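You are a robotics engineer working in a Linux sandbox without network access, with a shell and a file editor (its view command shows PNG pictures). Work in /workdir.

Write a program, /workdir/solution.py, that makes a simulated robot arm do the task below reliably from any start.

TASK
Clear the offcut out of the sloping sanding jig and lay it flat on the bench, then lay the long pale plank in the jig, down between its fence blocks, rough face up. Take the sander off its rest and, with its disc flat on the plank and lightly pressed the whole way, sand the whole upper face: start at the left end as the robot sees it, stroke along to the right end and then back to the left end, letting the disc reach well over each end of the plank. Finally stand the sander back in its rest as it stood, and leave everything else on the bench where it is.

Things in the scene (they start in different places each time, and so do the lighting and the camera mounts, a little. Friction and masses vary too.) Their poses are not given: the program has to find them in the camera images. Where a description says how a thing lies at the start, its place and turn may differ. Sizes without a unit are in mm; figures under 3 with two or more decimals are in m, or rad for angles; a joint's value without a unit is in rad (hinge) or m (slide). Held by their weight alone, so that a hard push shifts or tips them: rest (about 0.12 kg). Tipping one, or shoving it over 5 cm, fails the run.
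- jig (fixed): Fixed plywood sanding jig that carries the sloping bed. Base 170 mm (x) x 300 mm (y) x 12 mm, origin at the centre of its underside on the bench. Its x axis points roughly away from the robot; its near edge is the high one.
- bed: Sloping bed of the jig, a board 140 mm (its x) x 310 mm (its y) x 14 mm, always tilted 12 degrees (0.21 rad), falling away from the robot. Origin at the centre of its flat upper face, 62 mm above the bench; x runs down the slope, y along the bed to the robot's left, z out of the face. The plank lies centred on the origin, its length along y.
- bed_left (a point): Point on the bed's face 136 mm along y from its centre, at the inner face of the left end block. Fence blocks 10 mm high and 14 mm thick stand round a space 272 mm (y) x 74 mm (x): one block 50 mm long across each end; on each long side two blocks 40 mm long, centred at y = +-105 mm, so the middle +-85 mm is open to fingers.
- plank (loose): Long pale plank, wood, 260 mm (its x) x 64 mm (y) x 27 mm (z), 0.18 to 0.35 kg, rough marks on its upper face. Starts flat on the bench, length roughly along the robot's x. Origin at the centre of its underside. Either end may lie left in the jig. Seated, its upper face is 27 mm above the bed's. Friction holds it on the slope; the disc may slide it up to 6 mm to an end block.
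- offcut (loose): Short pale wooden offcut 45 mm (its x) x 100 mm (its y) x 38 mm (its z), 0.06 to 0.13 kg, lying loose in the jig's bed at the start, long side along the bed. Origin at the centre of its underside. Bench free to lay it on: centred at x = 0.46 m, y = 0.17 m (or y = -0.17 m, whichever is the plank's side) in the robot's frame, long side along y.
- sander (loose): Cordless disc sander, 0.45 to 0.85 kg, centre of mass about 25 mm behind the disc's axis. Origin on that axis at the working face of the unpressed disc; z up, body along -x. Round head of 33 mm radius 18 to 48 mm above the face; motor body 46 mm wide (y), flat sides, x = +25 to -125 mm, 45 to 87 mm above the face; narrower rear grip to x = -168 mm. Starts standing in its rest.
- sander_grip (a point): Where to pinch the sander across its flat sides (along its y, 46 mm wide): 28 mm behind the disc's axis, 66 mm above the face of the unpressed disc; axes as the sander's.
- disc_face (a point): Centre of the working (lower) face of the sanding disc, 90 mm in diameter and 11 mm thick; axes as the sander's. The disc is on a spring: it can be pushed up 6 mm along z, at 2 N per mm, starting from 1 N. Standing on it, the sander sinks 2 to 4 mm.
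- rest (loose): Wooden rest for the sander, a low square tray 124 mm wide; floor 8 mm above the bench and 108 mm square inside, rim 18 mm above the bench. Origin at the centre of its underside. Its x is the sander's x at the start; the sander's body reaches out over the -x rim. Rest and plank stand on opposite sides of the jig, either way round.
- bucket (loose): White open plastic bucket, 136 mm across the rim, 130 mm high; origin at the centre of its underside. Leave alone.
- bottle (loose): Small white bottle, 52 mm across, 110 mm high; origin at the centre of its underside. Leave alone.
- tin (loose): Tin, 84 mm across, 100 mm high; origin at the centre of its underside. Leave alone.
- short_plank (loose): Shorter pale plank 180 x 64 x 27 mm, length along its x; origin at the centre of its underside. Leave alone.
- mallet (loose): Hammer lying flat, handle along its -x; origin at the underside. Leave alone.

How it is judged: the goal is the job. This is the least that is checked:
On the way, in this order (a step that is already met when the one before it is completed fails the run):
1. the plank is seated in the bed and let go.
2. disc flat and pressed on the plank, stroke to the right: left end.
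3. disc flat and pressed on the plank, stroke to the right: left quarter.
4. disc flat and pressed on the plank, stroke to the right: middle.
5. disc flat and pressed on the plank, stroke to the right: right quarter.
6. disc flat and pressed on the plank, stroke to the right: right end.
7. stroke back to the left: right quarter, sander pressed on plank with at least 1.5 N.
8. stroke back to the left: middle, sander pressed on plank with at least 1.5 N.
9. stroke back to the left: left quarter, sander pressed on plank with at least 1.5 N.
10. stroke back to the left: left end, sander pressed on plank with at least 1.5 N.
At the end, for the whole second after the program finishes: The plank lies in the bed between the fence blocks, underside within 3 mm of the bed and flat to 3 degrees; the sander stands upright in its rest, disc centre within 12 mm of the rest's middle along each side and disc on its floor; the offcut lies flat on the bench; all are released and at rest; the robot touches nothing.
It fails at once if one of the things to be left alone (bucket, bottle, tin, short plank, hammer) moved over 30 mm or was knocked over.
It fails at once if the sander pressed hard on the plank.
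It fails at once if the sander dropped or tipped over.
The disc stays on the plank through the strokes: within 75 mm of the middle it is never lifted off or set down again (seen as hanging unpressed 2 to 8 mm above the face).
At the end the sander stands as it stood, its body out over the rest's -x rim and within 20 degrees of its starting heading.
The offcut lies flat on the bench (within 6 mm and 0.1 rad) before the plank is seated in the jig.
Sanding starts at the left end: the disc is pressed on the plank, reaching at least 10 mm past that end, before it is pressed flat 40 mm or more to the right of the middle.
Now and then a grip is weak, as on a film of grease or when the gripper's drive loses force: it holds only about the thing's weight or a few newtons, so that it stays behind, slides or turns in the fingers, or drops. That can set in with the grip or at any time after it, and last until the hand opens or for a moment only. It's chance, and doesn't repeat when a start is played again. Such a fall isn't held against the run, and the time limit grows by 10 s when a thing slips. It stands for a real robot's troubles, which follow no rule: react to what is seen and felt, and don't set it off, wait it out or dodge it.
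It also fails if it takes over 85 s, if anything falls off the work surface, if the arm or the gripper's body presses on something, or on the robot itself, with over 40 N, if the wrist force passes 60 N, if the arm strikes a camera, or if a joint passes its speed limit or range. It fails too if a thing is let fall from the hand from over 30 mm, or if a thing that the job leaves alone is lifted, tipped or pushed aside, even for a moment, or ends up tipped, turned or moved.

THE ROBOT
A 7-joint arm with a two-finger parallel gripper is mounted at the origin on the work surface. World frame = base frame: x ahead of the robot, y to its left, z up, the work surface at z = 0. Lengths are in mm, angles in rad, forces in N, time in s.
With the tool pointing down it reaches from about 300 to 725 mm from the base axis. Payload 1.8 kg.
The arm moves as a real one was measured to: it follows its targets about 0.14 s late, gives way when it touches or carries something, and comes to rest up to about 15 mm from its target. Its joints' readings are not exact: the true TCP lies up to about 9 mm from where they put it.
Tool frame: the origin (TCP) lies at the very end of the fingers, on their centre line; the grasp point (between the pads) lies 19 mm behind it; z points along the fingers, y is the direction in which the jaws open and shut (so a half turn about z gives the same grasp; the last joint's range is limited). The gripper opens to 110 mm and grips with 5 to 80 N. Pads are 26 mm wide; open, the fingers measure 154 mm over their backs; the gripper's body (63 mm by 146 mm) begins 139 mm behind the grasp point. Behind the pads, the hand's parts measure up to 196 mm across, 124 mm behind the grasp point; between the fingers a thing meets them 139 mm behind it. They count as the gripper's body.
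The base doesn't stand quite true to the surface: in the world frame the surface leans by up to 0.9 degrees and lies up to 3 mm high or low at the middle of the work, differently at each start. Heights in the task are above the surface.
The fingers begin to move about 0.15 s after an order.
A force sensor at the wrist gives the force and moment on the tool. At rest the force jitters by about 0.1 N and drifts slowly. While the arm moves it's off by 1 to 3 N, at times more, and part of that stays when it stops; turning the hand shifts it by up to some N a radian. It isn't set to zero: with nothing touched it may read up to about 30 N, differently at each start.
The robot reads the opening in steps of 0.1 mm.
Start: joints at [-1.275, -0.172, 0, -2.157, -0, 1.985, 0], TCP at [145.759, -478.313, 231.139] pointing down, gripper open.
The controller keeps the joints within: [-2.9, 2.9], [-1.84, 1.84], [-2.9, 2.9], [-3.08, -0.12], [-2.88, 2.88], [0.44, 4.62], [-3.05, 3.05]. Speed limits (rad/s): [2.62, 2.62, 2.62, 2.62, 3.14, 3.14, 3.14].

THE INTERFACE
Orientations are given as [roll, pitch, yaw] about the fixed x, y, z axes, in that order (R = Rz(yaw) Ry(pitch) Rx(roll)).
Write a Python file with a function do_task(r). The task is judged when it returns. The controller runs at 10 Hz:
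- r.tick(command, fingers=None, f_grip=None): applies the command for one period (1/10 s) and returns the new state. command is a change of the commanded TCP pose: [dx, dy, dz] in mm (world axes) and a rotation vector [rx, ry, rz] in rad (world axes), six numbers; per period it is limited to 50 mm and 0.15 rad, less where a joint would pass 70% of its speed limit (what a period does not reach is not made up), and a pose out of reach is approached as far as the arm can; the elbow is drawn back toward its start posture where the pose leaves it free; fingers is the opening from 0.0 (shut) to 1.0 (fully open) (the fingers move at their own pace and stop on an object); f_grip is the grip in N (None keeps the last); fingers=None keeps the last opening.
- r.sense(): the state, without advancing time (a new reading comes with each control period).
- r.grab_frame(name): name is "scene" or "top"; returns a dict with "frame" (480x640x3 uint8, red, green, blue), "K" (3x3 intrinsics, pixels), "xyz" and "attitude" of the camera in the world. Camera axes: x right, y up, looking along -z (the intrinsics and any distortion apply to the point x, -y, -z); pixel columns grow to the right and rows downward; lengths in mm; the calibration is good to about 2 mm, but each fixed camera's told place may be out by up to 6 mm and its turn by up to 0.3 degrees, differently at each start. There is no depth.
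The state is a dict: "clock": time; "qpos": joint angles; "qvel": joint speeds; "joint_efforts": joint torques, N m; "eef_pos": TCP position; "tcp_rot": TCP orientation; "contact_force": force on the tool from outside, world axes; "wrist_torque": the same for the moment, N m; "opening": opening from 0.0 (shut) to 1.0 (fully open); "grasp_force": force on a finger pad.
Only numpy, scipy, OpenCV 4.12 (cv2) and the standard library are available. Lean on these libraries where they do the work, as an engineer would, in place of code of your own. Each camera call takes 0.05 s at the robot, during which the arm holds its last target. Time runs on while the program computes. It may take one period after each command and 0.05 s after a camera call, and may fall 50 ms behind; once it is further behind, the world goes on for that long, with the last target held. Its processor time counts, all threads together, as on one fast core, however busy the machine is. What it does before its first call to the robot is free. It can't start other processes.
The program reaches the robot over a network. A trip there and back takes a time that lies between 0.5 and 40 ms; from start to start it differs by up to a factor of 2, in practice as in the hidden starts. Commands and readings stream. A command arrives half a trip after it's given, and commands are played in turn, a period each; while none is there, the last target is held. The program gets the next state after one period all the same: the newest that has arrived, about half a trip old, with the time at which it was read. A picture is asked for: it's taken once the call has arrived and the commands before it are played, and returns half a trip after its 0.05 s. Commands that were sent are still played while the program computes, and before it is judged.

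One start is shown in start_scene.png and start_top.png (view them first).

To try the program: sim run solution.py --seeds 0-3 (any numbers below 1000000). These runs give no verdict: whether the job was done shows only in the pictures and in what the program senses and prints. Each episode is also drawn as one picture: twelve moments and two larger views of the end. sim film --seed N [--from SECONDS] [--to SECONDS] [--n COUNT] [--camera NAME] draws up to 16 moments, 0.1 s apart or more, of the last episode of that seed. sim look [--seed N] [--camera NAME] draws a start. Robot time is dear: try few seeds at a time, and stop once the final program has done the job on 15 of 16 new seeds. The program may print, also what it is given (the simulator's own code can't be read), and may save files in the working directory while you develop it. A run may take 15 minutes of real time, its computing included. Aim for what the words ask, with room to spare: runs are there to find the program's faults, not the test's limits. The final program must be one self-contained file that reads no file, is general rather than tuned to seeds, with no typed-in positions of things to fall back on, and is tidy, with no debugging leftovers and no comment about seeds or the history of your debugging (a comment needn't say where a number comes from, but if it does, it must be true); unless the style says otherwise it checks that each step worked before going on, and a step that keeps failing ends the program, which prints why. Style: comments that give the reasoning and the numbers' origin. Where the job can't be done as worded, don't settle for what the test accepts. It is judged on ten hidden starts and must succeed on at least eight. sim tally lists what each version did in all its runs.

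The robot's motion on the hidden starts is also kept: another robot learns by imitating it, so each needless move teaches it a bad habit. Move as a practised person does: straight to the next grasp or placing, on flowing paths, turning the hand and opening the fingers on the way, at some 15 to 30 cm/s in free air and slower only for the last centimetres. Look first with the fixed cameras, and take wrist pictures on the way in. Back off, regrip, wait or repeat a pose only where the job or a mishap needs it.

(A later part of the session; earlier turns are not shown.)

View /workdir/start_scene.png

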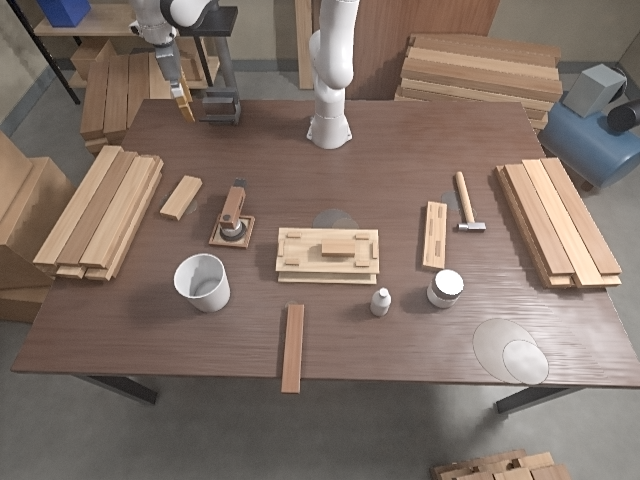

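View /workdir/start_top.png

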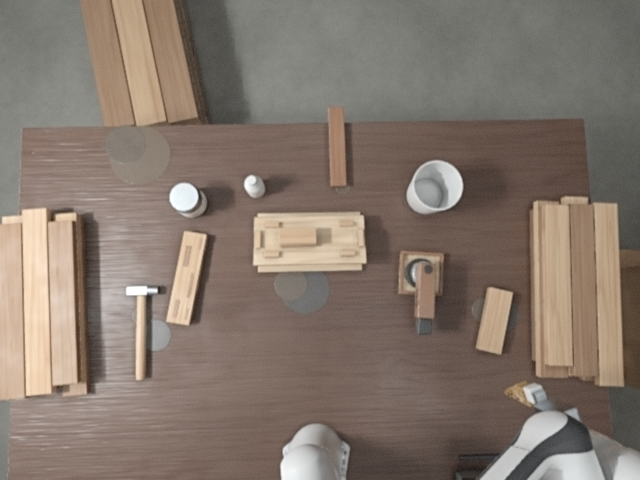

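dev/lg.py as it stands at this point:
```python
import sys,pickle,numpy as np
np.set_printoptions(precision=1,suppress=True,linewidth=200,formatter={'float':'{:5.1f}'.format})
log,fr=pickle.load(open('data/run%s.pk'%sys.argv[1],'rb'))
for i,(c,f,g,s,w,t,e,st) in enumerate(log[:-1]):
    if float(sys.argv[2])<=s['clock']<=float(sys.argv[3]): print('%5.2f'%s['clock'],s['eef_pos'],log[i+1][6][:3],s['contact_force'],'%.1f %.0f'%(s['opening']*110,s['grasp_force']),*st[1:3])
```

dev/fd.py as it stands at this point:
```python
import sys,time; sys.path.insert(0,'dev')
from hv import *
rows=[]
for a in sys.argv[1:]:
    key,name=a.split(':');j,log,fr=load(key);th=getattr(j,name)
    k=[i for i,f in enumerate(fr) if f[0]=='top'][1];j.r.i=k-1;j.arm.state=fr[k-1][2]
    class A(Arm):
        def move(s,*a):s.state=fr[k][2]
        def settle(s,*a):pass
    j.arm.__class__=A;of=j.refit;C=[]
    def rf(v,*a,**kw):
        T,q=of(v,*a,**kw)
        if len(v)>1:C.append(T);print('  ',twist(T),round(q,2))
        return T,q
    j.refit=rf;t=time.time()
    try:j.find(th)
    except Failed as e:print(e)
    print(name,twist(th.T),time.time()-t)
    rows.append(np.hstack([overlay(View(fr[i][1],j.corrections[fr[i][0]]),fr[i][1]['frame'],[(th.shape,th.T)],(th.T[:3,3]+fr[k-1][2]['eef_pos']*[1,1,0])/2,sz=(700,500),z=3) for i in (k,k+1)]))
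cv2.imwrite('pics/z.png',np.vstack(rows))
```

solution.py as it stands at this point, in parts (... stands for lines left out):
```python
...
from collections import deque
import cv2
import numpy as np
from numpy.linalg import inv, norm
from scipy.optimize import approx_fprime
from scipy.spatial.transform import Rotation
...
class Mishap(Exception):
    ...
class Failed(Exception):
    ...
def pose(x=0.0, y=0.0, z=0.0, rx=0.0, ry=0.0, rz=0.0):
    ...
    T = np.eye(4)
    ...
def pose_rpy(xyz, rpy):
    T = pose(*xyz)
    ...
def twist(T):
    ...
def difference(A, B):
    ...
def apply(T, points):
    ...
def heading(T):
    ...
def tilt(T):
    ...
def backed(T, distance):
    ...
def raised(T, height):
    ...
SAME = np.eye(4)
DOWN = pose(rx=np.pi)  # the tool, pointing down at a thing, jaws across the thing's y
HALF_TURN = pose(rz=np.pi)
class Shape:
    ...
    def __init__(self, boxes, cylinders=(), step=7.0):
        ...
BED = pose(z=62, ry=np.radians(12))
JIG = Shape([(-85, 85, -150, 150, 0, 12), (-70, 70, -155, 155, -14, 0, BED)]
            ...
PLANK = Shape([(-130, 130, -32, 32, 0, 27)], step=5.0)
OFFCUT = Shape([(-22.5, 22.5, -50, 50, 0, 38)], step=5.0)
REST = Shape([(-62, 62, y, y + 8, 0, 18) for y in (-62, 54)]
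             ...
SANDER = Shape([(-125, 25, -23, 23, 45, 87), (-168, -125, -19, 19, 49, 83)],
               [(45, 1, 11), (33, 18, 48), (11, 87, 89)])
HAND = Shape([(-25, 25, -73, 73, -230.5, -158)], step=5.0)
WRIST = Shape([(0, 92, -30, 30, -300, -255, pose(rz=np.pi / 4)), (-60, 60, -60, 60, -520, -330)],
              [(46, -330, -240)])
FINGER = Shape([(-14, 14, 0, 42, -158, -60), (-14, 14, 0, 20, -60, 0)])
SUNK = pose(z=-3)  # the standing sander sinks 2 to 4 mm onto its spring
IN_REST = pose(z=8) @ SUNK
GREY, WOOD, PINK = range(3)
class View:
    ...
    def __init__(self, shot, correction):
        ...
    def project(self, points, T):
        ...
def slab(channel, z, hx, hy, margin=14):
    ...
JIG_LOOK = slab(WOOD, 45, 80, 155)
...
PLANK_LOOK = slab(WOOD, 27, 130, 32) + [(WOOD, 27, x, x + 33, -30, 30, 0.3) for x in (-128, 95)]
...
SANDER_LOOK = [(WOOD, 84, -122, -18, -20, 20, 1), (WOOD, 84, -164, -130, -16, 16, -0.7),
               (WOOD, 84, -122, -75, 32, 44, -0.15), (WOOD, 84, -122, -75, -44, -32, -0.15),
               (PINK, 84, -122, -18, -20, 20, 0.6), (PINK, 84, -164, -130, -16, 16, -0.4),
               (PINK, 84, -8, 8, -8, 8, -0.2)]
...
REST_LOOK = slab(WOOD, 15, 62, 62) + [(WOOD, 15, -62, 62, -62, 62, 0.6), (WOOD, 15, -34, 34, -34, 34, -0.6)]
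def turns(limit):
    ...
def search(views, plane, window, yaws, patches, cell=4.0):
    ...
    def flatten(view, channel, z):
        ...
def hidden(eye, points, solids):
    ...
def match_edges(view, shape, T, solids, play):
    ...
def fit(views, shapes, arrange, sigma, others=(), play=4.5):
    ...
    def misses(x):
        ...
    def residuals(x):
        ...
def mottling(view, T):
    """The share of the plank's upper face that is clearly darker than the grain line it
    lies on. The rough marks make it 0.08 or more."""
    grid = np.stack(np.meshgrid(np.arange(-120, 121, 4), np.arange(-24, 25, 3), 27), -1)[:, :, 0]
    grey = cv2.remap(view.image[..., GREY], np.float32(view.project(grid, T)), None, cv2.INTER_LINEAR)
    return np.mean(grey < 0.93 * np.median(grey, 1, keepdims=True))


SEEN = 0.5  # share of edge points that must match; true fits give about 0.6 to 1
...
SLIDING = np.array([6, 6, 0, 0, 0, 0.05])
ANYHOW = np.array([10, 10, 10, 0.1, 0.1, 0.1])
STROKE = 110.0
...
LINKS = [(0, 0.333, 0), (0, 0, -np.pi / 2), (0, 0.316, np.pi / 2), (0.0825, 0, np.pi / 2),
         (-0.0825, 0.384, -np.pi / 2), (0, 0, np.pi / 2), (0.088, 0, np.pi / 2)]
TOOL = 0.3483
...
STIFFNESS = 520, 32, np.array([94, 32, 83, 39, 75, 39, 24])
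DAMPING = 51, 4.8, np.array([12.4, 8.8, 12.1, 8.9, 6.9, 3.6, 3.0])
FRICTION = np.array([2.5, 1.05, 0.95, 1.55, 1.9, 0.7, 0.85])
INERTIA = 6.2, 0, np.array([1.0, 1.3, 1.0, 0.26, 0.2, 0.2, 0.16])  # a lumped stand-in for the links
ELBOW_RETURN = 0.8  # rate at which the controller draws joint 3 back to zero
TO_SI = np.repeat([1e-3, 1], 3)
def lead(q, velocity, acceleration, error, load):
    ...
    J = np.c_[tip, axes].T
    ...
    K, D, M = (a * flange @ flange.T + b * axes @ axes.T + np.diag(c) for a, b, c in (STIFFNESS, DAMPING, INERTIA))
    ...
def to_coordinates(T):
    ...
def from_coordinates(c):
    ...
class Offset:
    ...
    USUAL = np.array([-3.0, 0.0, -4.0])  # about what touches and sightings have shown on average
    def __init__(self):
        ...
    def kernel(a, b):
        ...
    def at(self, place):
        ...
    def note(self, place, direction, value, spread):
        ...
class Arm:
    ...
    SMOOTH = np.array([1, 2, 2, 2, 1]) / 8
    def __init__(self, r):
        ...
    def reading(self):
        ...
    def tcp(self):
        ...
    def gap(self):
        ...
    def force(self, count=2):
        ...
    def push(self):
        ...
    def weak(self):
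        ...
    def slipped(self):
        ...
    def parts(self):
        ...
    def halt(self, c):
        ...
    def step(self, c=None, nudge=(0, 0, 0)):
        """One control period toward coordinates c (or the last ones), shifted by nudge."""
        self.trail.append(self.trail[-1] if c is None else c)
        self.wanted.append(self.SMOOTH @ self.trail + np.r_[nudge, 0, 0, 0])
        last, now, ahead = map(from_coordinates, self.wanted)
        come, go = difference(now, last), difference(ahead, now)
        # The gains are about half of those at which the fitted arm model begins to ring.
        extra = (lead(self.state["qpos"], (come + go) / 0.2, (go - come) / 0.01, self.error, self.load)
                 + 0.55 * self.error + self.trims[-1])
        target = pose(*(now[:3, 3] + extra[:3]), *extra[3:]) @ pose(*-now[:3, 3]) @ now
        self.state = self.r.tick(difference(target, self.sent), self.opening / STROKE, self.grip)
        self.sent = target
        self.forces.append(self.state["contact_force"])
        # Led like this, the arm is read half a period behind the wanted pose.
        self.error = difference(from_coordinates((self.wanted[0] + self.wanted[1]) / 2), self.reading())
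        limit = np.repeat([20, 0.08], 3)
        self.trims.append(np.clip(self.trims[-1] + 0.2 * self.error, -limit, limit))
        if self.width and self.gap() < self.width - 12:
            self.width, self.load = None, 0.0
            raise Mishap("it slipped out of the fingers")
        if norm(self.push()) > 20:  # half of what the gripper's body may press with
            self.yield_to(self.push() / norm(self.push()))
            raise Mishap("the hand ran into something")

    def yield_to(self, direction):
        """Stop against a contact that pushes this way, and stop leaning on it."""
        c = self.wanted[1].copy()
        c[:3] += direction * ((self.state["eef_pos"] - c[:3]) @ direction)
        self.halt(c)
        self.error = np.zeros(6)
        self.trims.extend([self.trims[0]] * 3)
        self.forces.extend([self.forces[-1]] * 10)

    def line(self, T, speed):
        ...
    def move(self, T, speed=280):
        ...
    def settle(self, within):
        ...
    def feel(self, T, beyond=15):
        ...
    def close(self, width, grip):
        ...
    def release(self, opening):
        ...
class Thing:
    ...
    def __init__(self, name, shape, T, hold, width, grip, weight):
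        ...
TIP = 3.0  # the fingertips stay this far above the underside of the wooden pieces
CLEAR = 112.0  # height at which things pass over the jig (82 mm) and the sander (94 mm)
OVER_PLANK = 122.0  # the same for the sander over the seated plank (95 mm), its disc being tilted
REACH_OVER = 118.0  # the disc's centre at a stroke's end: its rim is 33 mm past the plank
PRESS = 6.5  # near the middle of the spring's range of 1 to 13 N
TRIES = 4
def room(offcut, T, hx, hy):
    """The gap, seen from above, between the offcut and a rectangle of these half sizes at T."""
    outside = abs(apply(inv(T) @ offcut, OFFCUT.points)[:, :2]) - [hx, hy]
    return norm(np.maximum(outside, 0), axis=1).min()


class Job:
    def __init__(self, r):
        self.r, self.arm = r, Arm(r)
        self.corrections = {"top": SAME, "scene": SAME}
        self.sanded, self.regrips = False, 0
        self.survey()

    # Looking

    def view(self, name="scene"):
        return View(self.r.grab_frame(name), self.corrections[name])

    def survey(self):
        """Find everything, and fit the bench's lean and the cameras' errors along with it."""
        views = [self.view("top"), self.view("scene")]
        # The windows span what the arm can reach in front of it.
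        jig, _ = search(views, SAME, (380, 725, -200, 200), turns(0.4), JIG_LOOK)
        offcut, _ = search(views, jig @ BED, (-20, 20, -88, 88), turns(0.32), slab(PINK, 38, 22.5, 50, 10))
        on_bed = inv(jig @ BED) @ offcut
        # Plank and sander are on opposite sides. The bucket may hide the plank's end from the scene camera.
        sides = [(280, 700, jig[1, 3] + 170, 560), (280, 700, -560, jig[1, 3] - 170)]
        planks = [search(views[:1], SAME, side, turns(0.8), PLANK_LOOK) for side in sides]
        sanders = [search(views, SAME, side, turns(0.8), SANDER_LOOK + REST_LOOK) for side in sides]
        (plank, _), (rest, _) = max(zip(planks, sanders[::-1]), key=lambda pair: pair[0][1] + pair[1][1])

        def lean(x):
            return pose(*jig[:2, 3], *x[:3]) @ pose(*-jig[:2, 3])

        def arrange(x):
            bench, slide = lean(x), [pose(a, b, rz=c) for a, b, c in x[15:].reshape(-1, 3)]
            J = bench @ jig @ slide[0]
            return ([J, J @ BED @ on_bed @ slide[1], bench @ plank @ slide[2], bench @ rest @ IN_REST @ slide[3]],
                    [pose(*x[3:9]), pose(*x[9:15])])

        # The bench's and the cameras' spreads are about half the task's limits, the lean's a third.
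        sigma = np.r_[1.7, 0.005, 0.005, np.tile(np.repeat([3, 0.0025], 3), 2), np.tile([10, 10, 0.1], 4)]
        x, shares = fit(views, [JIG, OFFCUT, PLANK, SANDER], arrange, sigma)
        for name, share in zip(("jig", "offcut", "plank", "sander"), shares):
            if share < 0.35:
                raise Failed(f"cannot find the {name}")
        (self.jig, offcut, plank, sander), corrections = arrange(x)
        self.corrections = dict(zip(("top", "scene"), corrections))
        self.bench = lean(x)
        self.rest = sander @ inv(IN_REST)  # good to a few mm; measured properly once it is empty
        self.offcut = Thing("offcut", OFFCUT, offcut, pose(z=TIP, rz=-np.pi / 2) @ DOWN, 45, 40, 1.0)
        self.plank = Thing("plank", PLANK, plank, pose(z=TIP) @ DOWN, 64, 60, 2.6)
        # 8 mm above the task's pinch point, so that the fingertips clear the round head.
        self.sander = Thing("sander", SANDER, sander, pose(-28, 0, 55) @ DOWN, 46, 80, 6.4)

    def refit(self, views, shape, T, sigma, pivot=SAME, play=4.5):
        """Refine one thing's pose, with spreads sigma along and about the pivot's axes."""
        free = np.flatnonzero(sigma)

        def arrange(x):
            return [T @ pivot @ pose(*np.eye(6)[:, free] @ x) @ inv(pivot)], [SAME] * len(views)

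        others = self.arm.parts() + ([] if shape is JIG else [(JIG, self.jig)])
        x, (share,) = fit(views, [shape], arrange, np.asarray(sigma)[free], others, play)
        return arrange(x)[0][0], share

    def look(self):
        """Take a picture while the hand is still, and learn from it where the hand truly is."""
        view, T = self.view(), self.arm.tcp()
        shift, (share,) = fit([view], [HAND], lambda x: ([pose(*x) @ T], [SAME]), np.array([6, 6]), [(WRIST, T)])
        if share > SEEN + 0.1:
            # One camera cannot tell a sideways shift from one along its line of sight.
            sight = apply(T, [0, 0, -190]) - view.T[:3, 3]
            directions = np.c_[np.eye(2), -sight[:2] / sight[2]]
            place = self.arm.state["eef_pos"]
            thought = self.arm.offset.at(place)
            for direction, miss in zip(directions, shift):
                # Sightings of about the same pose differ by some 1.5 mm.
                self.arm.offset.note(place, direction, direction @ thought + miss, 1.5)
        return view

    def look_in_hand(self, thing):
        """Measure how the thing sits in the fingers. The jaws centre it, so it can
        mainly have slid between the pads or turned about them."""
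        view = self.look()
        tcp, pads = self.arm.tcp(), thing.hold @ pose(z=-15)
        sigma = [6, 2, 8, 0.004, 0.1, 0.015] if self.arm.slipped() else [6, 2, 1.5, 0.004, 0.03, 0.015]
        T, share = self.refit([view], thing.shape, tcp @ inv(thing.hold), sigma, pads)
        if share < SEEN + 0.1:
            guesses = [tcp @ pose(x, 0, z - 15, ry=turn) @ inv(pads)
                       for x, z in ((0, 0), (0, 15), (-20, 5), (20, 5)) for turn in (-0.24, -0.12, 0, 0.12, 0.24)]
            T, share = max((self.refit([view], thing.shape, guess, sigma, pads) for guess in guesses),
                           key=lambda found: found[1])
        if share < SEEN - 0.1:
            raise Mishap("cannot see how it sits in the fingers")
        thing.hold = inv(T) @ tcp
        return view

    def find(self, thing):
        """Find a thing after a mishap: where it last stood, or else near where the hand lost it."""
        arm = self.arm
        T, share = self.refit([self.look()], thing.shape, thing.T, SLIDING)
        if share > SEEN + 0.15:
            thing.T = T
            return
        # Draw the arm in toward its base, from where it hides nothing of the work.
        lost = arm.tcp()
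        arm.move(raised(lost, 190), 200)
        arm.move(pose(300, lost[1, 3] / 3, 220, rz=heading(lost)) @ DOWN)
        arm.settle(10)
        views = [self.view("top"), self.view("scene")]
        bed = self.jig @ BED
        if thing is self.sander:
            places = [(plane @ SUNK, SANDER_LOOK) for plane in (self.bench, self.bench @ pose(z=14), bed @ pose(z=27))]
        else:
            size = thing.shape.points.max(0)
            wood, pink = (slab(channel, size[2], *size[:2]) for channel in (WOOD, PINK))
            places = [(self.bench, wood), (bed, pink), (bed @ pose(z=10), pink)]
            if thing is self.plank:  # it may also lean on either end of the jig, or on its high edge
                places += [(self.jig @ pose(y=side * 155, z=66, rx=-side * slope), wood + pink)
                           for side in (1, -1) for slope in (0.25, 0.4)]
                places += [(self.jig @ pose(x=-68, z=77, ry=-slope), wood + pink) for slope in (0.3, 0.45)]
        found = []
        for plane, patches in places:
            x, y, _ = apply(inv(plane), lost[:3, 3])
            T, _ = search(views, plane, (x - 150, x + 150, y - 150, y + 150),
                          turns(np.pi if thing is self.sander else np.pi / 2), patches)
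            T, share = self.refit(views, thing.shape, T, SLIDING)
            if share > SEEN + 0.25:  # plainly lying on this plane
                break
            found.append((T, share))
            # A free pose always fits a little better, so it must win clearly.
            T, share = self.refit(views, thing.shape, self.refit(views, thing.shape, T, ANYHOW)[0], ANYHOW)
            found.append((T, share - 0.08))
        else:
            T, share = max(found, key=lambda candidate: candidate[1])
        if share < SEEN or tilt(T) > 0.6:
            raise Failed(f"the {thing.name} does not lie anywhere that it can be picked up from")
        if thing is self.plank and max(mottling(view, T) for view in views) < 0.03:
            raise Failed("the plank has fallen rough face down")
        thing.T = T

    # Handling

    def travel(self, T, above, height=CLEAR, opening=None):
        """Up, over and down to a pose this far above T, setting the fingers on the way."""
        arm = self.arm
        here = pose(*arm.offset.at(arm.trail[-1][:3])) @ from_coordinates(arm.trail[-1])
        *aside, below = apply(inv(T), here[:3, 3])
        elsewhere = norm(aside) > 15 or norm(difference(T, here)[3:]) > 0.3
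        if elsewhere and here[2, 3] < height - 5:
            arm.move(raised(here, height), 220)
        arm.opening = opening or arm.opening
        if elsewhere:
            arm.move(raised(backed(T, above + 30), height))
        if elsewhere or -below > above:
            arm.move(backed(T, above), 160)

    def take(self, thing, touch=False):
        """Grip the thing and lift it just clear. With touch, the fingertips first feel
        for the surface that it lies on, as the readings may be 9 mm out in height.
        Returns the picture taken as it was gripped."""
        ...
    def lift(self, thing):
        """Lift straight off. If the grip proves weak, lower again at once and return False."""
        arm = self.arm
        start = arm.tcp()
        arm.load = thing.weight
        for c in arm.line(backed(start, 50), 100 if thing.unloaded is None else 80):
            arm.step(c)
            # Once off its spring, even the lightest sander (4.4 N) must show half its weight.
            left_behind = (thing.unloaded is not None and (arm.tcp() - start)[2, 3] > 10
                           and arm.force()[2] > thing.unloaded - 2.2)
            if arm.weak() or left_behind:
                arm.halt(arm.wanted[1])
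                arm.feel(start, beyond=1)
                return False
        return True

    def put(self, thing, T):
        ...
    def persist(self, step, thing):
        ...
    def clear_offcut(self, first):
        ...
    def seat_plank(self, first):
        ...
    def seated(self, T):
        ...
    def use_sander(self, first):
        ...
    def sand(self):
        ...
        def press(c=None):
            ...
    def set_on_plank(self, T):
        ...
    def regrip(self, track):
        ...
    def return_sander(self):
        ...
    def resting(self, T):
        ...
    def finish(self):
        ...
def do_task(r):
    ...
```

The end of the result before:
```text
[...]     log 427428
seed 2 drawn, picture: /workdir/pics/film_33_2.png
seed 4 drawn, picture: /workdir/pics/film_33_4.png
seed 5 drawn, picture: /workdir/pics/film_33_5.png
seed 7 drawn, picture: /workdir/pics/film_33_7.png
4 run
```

```bash
cd /workdir; python dev/lg.py 447407 18 21; python dev/fd.py 447407:plank 449576:sander;  python dev/lg.py 427428 26.5 27.8
```

View /workdir/pics/z.png

```text
18.16 [304.6 -17.4 215.5] [ -2.6   0.7   7.8] [  0.2  -1.9  -6.9] 88.0 0 move travel
18.26 [306.3 -17.6 217.5] [ -2.8   1.0   5.1] [ -0.4  -1.7  -6.1] 88.0 0 move travel
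18.36 [312.8 -17.7 219.5] [ -3.0   1.6   0.0] [ -1.3  -2.4  -5.4] 88.0 0 move travel
18.46 [326.4 -16.7 217.7] [ -3.9   1.4  -4.1] [ -1.2  -1.0  -5.1] 88.0 0 move travel
18.56 [345.9 -14.4 210.3] [ -4.4   0.3  -5.8] [ -1.1  -0.4  -6.2] 88.0 0 move travel
18.66 [369.2 -12.1 197.9] [ -3.9  -0.4  -4.7] [ -0.6  -2.3  -5.4] 88.0 0 move travel
18.76 [393.7 -10.8 182.5] [ -3.0   0.0  -1.3] [  0.4  -0.6  -5.9] 88.0 0 move travel
18.86 [418.4 -10.3 166.7] [ -2.4   1.2   2.4] [  0.7  -0.9  -7.6] 88.0 0 move travel
18.96 [443.5  -9.6 152.6] [ -2.1   2.2   4.5] [  0.6  -0.5  -7.3] 88.0 0 move travel
19.06 [468.8  -8.1 140.6] [ -2.1   2.4   4.5] [ -0.9  -2.0  -6.9] 88.0 0 move travel
19.16 [492.1  -5.8 129.7] [ -1.6   1.7   3.2] [  0.4  -1.3  -5.5] 88.0 0 move travel
19.26 [509.8  -3.8 118.2] [ -0.3   1.0   1.7] [  0.2  -2.8  -6.1] 88.0 0 move travel
19.36 [520.7  -3.2 105.4] [  1.4   1.3   0.7] [  0.6  -1.4  -7.1] 88.0 0 move travel
19.46 [520.6  -3.4  93.8] [  7.9   2.0  -2.5] [-11.8  -2.6   8.4] 87.9 9 move travel
19.56 [517.0  -3.4  87.9] [  0.0   0.0   0.0] [-12.1  -2.4  11.1] 87.9 10 move travel
19.66 [516.5  -3.5  86.3] [ -0.2   1.2   1.2] [-11.3  -3.4  10.0] 87.9 12 release persist
19.83 [514.7  -3.5  87.3] [  0.0   0.0   0.0] [ -1.0  -2.3  -5.8] 88.0 1 move travel
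19.93 [514.4  -3.5  88.3] [  1.5   1.2  -0.3] [ -0.4  -1.9  -6.8] 88.0 0 release persist
20.12 [514.3  -3.5  88.6] [  1.5   1.2  -0.6] [ -0.1  -1.7  -6.8] 88.0 0 move travel
20.22 [514.7  -3.5  89.2] [  1.2   1.2   0.5] [ -0.3  -1.7  -7.3] 88.0 0 move travel
20.32 [517.1  -3.5  92.0] [ -0.0   1.2   2.9] [ -0.4  -2.0  -6.6] 88.0 0 move travel
20.42 [520.2  -3.5  96.7] [  0.8   1.1   3.9] [ -1.4  -1.9  -6.4] 88.0 0 move travel
20.52 [523.1  -3.5 101.2] [  2.9   1.1   2.3] [ -2.6  -1.9  -6.1] 88.0 1 move travel
20.62 [524.2  -3.6 100.7] [  7.0   1.2   0.1] [ -7.3  -3.1   1.7] 88.0 5 move travel
   [528.26  -0.55   0.95   0.01  -0.01   1.45] 0.76
plank [528.26  -0.55   0.95   0.01  -0.01   1.45] 0.19623351097106934
   [665.07 -17.12  -2.42   0.01   0.    -0.07] 0.19
   [662.22 -19.21   3.61   0.03   0.03  -0.08] 0.26
   [669.95 -22.24  19.99   0.01   0.03  -0.11] 0.23
   [669.84 -20.84  11.54   0.01   0.    -0.07] 0.17
   [671.07 -22.14  21.4   -0.     0.02  -0.08] 0.24
   [672.74 -24.65  23.65  -0.03   0.    -0.09] 0.25
   [ 603.81 -185.88   86.56    0.24    0.09    2.16] 0.27
   [ 598.09 -186.63   74.91    0.26    0.06    2.18] 0.29
   [ 598.54 -186.54   70.64    0.24    0.04    2.19] 0.29
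the sander does not lie anywhere that it can be picked up from
sander [ 543.63 -315.75    2.36    0.01   -0.      0.31] 1.3704469203948975
26.56 [577.5  30.1 154.8] [ -0.3  -0.2   0.3] [  2.8  -3.7  -0.4] 43.4 80 press sand
26.66 [576.8  23.3 154.8] [ -0.1  -0.5   0.2] [  2.4  -4.4   2.0] 43.4 80 press sand
26.76 [576.5  19.3 154.7] [ -0.1  -1.2   0.3] [  1.4  -3.4   0.1] 43.4 80 press sand
26.86 [576.6  18.2 154.7] [ -0.4  -3.1   0.2] [  1.9  -3.2   0.3] 43.4 80 regrip sand
26.96 [576.6  18.2 154.8] [ -0.4  -3.1   0.1] [  1.4  -4.3   0.4] 46.5 0 regrip sand
27.06 [576.4  17.5 155.0] [ -0.2  -2.5  -0.1] [  1.2  -4.1   0.3] 66.3 0 close regrip
27.16 [576.0  16.6 155.1] [  0.2  -1.5  -0.2] [  0.8  -4.3   0.3] 66.5 0 close regrip
27.26 [575.9  15.9 155.2] [  0.3  -0.8  -0.3] [  2.4  -3.7   0.8] 43.4 80 close regrip
27.36 [575.9  15.8 155.2] [  0.2  -0.7  -0.3] [  1.5  -3.8   0.2] 43.4 80 close regrip
27.53 [575.9  15.8 155.2] [  0.2  -0.7  -0.3] [  1.6  -3.8   0.4] 43.4 80 press sand
27.63 [575.9  15.6 155.2] [  0.2  -1.1  -0.3] [  2.1  -2.3   0.1] 43.4 80 press sand
27.73 [576.0  13.8 155.2] [ -0.0  -1.7  -0.3] [  1.6  -2.1   0.2] 43.4 80 press sand
```

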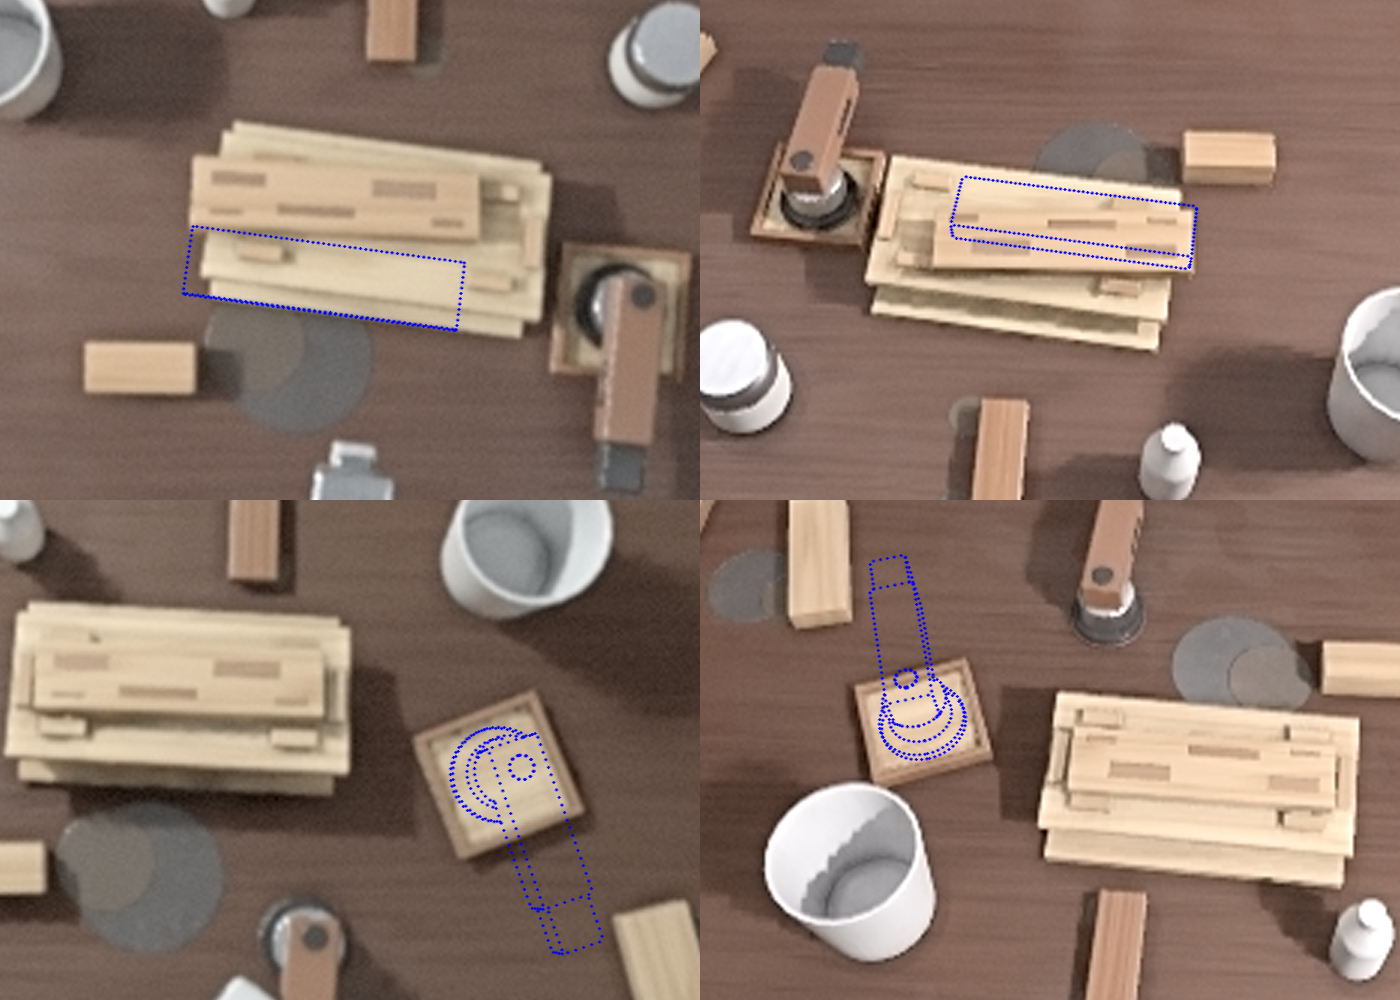

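```bash
cd /workdir; python - <<'E'
s=open('solution.py').read()
def rep(a,b):
    global s
    assert s.count(a)==1,(s.count(a),a)
    s=s.replace(a,b)
def between(a,b,new):
    global s
    i=s.index(a);j=s.index(b,i);s=s[:i]+new+s[j:]
between('    def find(self','    # Handling','''    def find(self, thing):
        """Find a thing after a mishap: where it last stood, or else wherever it fell."""
        arm = self.arm
        T, share = self.refit([self.look()], thing.shape, thing.T, SLIDING)
        if share > SEEN + 0.15:
            thing.T = T
            return
        # Draw the arm in beside its base, on the other side, so that both cameras see the work.
        lost = arm.tcp()
        arm.move(raised(lost, 180), 220)
        arm.move(pose(230, -np.copysign(250, lost[1, 3]), 220, rz=heading(lost) / 2) @ DOWN)
        arm.settle(10)
        views = [self.view("top"), self.view("scene")]
        best, best_share = None, SEEN
        for plane, (hx, hy), patches in self.landing_places(thing, lost):
            guess, _ = search(views, plane, (-hx, hx, -hy, hy),
                              turns(np.pi if thing is self.sander else np.pi / 2), patches)
            flat, flat_share = self.refit(views, thing.shape, guess, SLIDING)
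            free, free_share = self.refit(views, thing.shape, self.refit(views, thing.shape, flat, ANYHOW)[0], ANYHOW)
            # A free pose always fits a little better, so it must win clearly.
            for T, share in ((flat, flat_share), (free, free_share - 0.08)):
                if share > best_share and self.possible(thing.shape, T):
                    best, best_share = T, share
            if best_share > SEEN + 0.3:
                break
        if best is None or tilt(best) > 0.6:
            raise Failed(f"the {thing.name} is not seen upright anywhere")
        if thing is self.plank and max(mottling(view, best) for view in views) < 0.05:
            raise Failed("the plank has fallen rough face down")
        thing.T = best

    def landing_places(self, thing, lost):
        """Where a dropped thing may lie, likeliest first: (plane, window's half sizes, patches)."""
        bed, on_jig = self.jig @ BED, (70, 150)
        if thing is self.sander:
            floor, patches = self.bench @ SUNK, SANDER_LOOK
            raised_places = [(self.rest @ IN_REST, (60, 60), patches), (bed @ pose(z=27) @ SUNK, on_jig, patches)]
        else:
            hx, hy, top = thing.shape.points.max(0)
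            floor, patches, pink = self.bench, slab(WOOD, top, hx, hy), slab(PINK, top, hx, hy)
            raised_places = [(bed, on_jig, pink), (bed @ pose(z=10), on_jig, pink)]
            if thing is self.plank:  # it may also lean on either end of the jig, or on its high edge
                raised_places += [(self.jig @ pose(y=side * 155, z=66, rx=-side * slope), (70, 120), patches + pink)
                                  for side in (1, -1) for slope in (0.25, 0.4)]
                raised_places += [(self.jig @ pose(x=-68, z=77, ry=-slope), (120, 150), patches + pink)
                                  for slope in (0.3, 0.45)]
        # The bench is searched tile by tile, so that a look-alike spoils only its own tile.
        tiles = sorted((lost[:2, 3] + step for step in np.mgrid[-200:201:200, -200:201:200].reshape(2, -1).T),
                       key=lambda tile: norm(tile - lost[:2, 3]))
        on_bench = [(floor @ pose(*tile), (105, 105), patches) for tile in tiles if 250 < norm(tile) < 800]
        return on_bench[:1] + raised_places + on_bench[1:]

    def possible(self, shape, T):
        """Whether a thing at T is within reach, and neither sunk in the bench nor in the jig."""
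        x, y, z = apply(inv(self.jig @ BED) @ T, shape.points).T
        in_jig = np.any((abs(x) < 62) & (abs(y) < 148) & (z < -7))
        return 280 < norm(T[:2, 3]) < 730 and not in_jig and apply(inv(self.bench) @ T, shape.points)[:, 2].min() > -8

''')
rep("The rough marks make it 0.08 or more.","The rough marks make it about 0.2.")
rep('''        if norm(self.push()) > 20:  # half of what the gripper's body may press with
            self.yield_to(self.push() / norm(self.push()))
''','''        if norm(self.push()) > 16:  # about twice the heaviest sander, well under the 40 N allowed
            self.yield_to(self.push() / norm(self.push()), 8)
''')
rep('''    def yield_to(self, direction):''','''    def yield_to(self, direction, gap=0.0):''')
rep('''(self.state["eef_pos"] - c[:3]) @ direction)''','''(self.state["eef_pos"] - c[:3]) @ direction + gap)''')
between("            # Once off its spring, even","        return True\n",'''            risen = (arm.tcp() - start)[2, 3]
            # Once off its spring, even the lightest sander (4.4 N) must show half its weight.
            left_behind = thing.unloaded is not None and risen > 10 and arm.force()[2] > thing.unloaded - 2.2
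            if arm.weak() or left_behind:
                arm.halt(arm.wanted[1])
                if risen > 2:
                    arm.feel(start, beyond=1)
                return False
''')
open('solution.py','w').write(s)
E
python dev/fd.py 447407:plank 449576:sander | grep -v "^   "
cat solution.py dev/wrap.py > dev/try.py; echo "_PLAN={'447407':('drop',60,25),'449576':('drop',80,17),'445119':('drop',60,19),'489672':('back',80,14)}" >> dev/try.py; sim run dev/try.py --seeds 2,3,5,6 | python -c "
import sys,re
for l in sys.stdin:
    print(' | '.join(p for p in l.rstrip().split(' | ') if not re.search(r' hand |q\[0\.[0-5]',p)))"
```

```text
plank [591.7   -8.97  65.04  -0.09   0.21  -1.58] 3.120854139328003
sander [ 387.27 -127.39   -3.64    0.01    0.     -0.1 ] 4.791497707366943
seed 2: ran (47.27 s, 1.24 s of it while the program computed)
  peaks (forces smoothed over 0.04 s; joint_speed as a share of its limit): {'wrist_N': 8.18, 'joint_speed': 0.45}
  printed:
    5.0 s, offcut: the grip is weak
    16.8 s, plank: it slipped out of the fingers
    done
    press min 4.5 max 8.2 mean 6.3 mu 0.22 err [3.41 4.26 1.31 0.39 0.38 0.24]
    0.4 jig [ 0.6  0.4 -0. ] q[0.76 0.76 0.8  0.71] | 4.0 FEEL -1.3 lat [ 0.5 -0.8] off [-3.  0. -4.] | 4.7 !!! grip 3 gap 44.7 in ['lift', 'take', 'clear_offcut'] | 4.8 !!! grip 2 gap 44.7 in ['release', 'take', 'clear_offcut'] | 5.2 offcut [-2.3  0.  -0.1] q[0.88] | 7.9 !!! grip 7 gap 44.5 in ['move', 'travel', 'put'] | 8.0 !!! grip 40 gap 42.6 in ['move', 'travel', 'put'] | 9.0 FEEL 4.0 lat [ 0.  -2.2] off [-1.8  0.7 -3.1] | 9.4 offcut [ 1.3  0.5 -0.8] q[0.96] | 13.1 FEEL -0.6 lat [ 0.4 -0.3] off [-1.8 -1.3 -3.6] | 14.6 jig [ 0.1 -0.2  0.1] q[0.73] | 16.2 INJECT drop at [557.  56. 116.] | 16.4 !!! grip 12 gap 62.8 in ['move', 'travel', 'seat_plank'] | 16.9 !!! grip 0 gap 4.3 in ['release', 'persist', 'do_task'] | 20.1 plank [ -3.5 -10.5  -0.8] q[0.79] | 20.1 plank [ 0.1 -0.7 -1.5 -2.2  0.9  0. ] q[0.81] | 20.1 plank [ 0.  -0.2 -0.1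 -0.4  0.   0. ] q[0.73] | 20.1 plank [-4.   0.7 -1.4] q[0.66] | 20.2 plank [-0.6  0.3  4.5 -0.3  2.2 -0.3] q[0.78] | 20.2 plank [-0. -0.  0. -0.  0. -0.] q[0.78] | 20.3 plank [-4.2  1.8 -1.3] q[0.65] | 20.3 plank [-0.4 -0.8 -5.4 -0.3  2.2 -0.4] q[0.78] | 20.3 plank [-0.  -0.  -0.1 -0.   0.  -0. ] q[0.78] | 20.4 plank [11.6  4.1 26.6  4.9  5.9 -0.6] q[0.65] | 20.4 plank [ 1.7  0.3  0.7  0.9  0.5 -0.1] q[0.67] | 20.4 plank [ 5.4  1.6  5.8  6.8  3.5 -1.1] q[0.61] | 20.4 plank [ 0.9  0.3 -0.3  0.9  1.6  0. ] q[0.6] | 20.7 plank [ -4.1  -6.  -20.5   4.3   5.1  -2.5] q[0.63] | 20.7 plank [-1.  -0.4 -2.2  3.   1.1 -0.9] q[0.66] | 20.8 plank [  8.1 -12.   14.8  -2.4   6.7   5.6] q[0.73] | 20.8 plank [ 2.1 -0.3  1.8 -0.4 -0.2  0.2] q[0.72] | 20.9 plank [-0.2  0.1  5.6 -0.1 -1.1  0.1] q[0.6] | 25.7 plank [ 0.5  1.8 -0.1  0.  -0.5 -0.1] q[0.86] | 26.8 FEEL -1.1 lat [-0.6  0.8] off [-1.8  0.3 -3. ] | 27.2 plank [-1.1  0.5 -0. ] q[0.93] | 31.9 !!! grip 64 gap 42.8 in ['move', 'travel', 'set_on_plank'] | 32.0 !!! grip 80 gap 42.1 in ['move', 'travel', 'set_on_plank'] | 33.5 sander [ 1.5  0.1  0.2  0.  -0.5 -0. ] q[0.73] | 33.5 rest [-3.8  5.6  3.3] q[0.74] | 34.3 FEEL 7.1 lat [2.7 2. ] off [-1.6 -1.2 -3.1] | 43.3 sander [-1.4 -2.1  0.6  0.  -1.3  0.2] q[0.73] | 44.7 FEEL -2.9 lat [1.5 1.1] off [-2.2  2.1 -3.4] | 45.1 sander [ 2.   0.1 -1.2] q[0.8] | 46.0 plank [ 0.3 -0.1 -0. ] q[0.83] | 46.0 sander [0.6 0.  0.5] q[0.8]
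    log 447407
seed 3: ran (74.47 s, 3.48 s of it while the program computed)
  peaks (forces smoothed over 0.04 s; joint_speed as a share of its limit): {'wrist_N': 21.15, 'joint_speed': 0.52}
  printed:
    12.6 s, plank: the grip is weak
    16.0 s, plank: it slipped out of the fingers
    23.8 s, plank: the fingers did not close on it


    63.1 s, sander: the disc did not meet the plank
    73.2 s, sander: the disc did not meet the plank
    stopped: handling the sander went wrong 4 times
    0.3 jig [-0.1 -0.1 -0.4] q[0.78 0.95 0.95 0.8 ] | 4.0 FEEL -0.0 lat [ 0.5 -0.7] off [-3.  0. -4.] | 7.5 FEEL -3.4 lat [-0.5 -0.5] off [-3.9 -2.  -3.8] | 7.8 offcut [-0.6  2.9  1.4] q[1.] | 11.5 FEEL -3.6 lat [0.4 0. ] off [-4.4 -1.2 -3.5] | 12.3 !!! grip 7 gap 63.3 in ['lift', 'take', 'seat_plank'] | 12.4 !!! grip 6 gap 63.3 in ['release', 'take', 'seat_plank'] | 12.8 plank [0.4 1.  0.2] q[0.98] | 14.5 jig [-0.4 -0.   0.1] q[0.64] | 15.4 INJECT drop at [ 513. -197.  120.] | 15.6 !!! grip 8 gap 63.0 in ['move', 'travel', 'seat_plank'] | 16.1 !!! grip 0 gap 3.5 in ['release', 'persist', 'do_task'] | 19.3 plank [-2.7  2.9 -4.1] q[0.93] | 19.4 plank [ 0.4  4.2  3.9 10.2 -0.4  0.1] q[0.96] | 19.4 plank [-0.4  0.8  0.8  1.6  0.5 -0.2] q[0.96] | 19.8 plank [11.1  3.4 10.1 -0.8  0.2  0.6] q[0.67] | 19.8 plank [ 0.   0.   0.1 -0.1 -0.   0. ] q[0.66] | 19.9 plank [ 0.8  2.4  7.2  0.4 -2.4  0.8] q[0.65] | 20.2 plank [  6.2  -1.3  -8.8 -12.6   0.3   0.1] q[0.95] | 20.2 plank [ 0.1 -0.3  0.2 -0.9  0.   0. ] q[0.95] | 27.2 plank [-3.   2.4 -4.1] q[0.92] | 27.2 plank [ 0.4  4.1  3.9 10.1 -0.4  0.1] q[0.96] | 27.3 plank [-0.4  0.8  0.8  1.6  0.5 -0.2] q[0.96] | 27.8 plank [ 7.3  0.2  0.2  0.1 -0.1  0.1] q[0.64] | 27.9 plank [ 0.7  2.3  7.   0.3 -2.4  0.8] q[0.66] | 28.1 plank [ 9.3 -2.5  0.9] q[0.66] | 28.1 plank [ 0.3 -0.2  3.  -5.8 -3.3  1. ] q[0.6] | 28.1 plank [ 2.6  2.6 14.9 -6.7 -5.7  1.1] q[0.65] | 28.1 plank [-1.1  0.9 -9.1 12.3 -0.3  0.2] q[0.91] | 28.1 plank [ 0.   0.3  0.2  1.  -0.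   0. ] q[0.89] | 28.2 plank [13.2 -2.9  0.9] q[0.65] | 28.2 plank [ 0.4 -0.2  3.  -5.8 -3.3  1. ] q[0.6] | 28.2 plank [ 2.6  2.6 14.9 -6.6 -5.7  1.1] q[0.65] | 36.0 plank [ 3.  -0.4 -0.3  0.   1.1 -1. ] q[0.73] | 37.0 FEEL 1.1 lat [-2.9  0.4] off [-4.2 -2.4 -3.6] | 37.4 plank [-8.1 -0.2  0.1] q[0.77] | 43.2 sander [ 2.3  0.3  0.1 -0.   0.2 -0.2] q[0.81] | 43.2 rest [ 2.  -1.3  1. ] q[0.85] | 44.9 FEEL -10.7 lat [ 1.6 -1.2] off [-4.4 -3.1 -4.6] | 49.0 FEEL 20.6 lat [0.5 9.8] off [-3.6 -2.9 -4.6] | 49.4 sander [-8.7 -5.3  2.9] q[0.62] | 52.5 sander [11.  -9.1 12.4 -2.9 -3.7 -2.3] q[0.67] | 52.5 sander [ 2.7 -4.3  1.1 -2.4 -2.3 -1.3] q[0.69] | 52.6 sander [ 5.9 -7.4  6.2 -3.5 -4.  -2.2] q[0.7] | 52.6 sander [ 1.7 -2.3 -0.1 -1.8 -1.8 -0.8] q[0.7] | 61.4 sander [ 4.6  0.5  0.2 -0.  -1.4  0. ] q[0.84] | 61.4 rest [ 0.9 -5.4  2.4] q[0.8] | 63.1 FEEL None lat [0.9 4.6] off [-4.4 -3.1 -4.5] | 65.7 FEEL 3.9 lat [2.3 7.6] off [-3.7 -2.9 -4.5] | 66.1 sander [-2.3 -6.3  2. ] q[0.66] | 71.5 sander [ 2.8  0.5  0.2 -0.   0.5  0. ] q[0.67] | 71.5 rest [-0.7 -6.2  2.8] q[0.82] | 73.2 FEEL None lat [1.1 5.3] off [-4.4 -3.1 -4.6]
    log 445119
seed 5: ran (28.94 s, 1.29 s of it while the program computed)
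  peaks (forces smoothed over 0.04 s; joint_speed as a share of its limit): {'wrist_N': 8.16, 'joint_speed': 0.47}
  printed:
    23.6 s, sander: it slipped out of the fingers
    stopped: the sander is not seen upright anywhere
    0.3 jig [ 0.6  0.6 -0. ] q[0.75 0.69 0.86 0.76] | 4.0 FEEL -0.8 lat [-0.5 -0.9] off [-3.  0. -4.] | 7.6 FEEL -1.0 lat [ 0.8 -1.4] off [-3.4 -2.7 -3.3] | 7.9 offcut [ 0.2 -2.9 -0.4] q[0.94] | 11.7 FEEL -0.9 lat [ 0.7 -0.2] off [-2.  -2.5 -4.4] | 13.2 jig [ 0.1 -0.1  0.1] q[0.72] | 15.8 plank [-0.3  1.2  0.1 -0.   0.1  0.1] q[0.81] | 17.0 FEEL -0.2 lat [-1.7 -0.5] off [-2.8 -3.  -3.4] | 17.4 plank [-1.1  0.4  0.5] q[0.82] | 23.0 INJECT drop at [ 534. -229.  184.] | 23.2 !!! grip 6 gap 45.5 in ['move', 'travel', 'set_on_plank'] | 23.7 !!! grip 0 gap 1.6 in ['release', 'persist', 'do_task']
    log 449576
seed 6: ran (29.37 s, 0.15 s of it while the program computed)
  peaks (forces smoothed over 0.04 s; joint_speed as a share of its limit): {'wrist_N': 8.74, 'joint_speed': 0.51}
  printed:
    17.2 s, plank: it does not go down between the fence blocks


    28.1 s, plank: it does not go down between the fence blocks
    stopped: handling the plank went wrong 4 times
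    0.3 jig [ 0.8 -0.   0.2] q[0.8  0.87 0.78 0.77] | 3.9 FEEL 1.8 lat [ 1.9 -0.6] off [-3.  0. -4.] | 7.3 FEEL -0.7 lat [-1.  -1.4] off [-2.7 -1.8 -5.8] | 7.7 offcut [-0.7  3.6  2.3] q[0.96] | 11.1 FEEL -0.0 lat [ 0.1 -0.8] off [-3.4 -0.8 -5.3] | 12.6 jig [ 0.3 -0.1 -0. ] q[0.77] | 15.1 plank [ 1.9 -8.5 -1.4  0.   0.2  0.1] q[0.86] | 15.9 FEEL 11.3 lat [-1.1  0.9] off [-3.1 -1.6 -5.9] | 16.5 plank [-0.8 -0.3  0.1  0.   0.   0. ] q[0.72] | 17.2 FEEL 11.3 lat [-0.3  1.1] off [-3.1 -1.6 -5.9] | 21.0 FEEL 1.3 lat [ 1.1 -1.4] off [-4.  -1.  -5.2] | 21.4 plank [ 0.5 -6.5  0.5] q[0.77] | 23.1 jig [ 0. -0. -0.] q[0.77] | 26.0 plank [ 1.7 -8.5 -1.4  0.  -0.   0.2] q[0.83] | 26.8 FEEL 11.2 lat [-0.4  1.3] off [-3.2 -1.6 -5.8] | 27.4 plank [-0.3 -0.3  0.   0.  -0.1  0.1] q[0.76] | 28.1 FEEL 11.1 lat [-1.1  1.3] off [-3.1 -1.6 -5.8]
    log 489672
seed 2 drawn, picture: /workdir/pics/film_37_2.png
seed 3 drawn, picture: /workdir/pics/film_37_3.png
seed 5 drawn, picture: /workdir/pics/film_37_5.png
seed 6 drawn, picture: /workdir/pics/film_37_6.png
4 run
```

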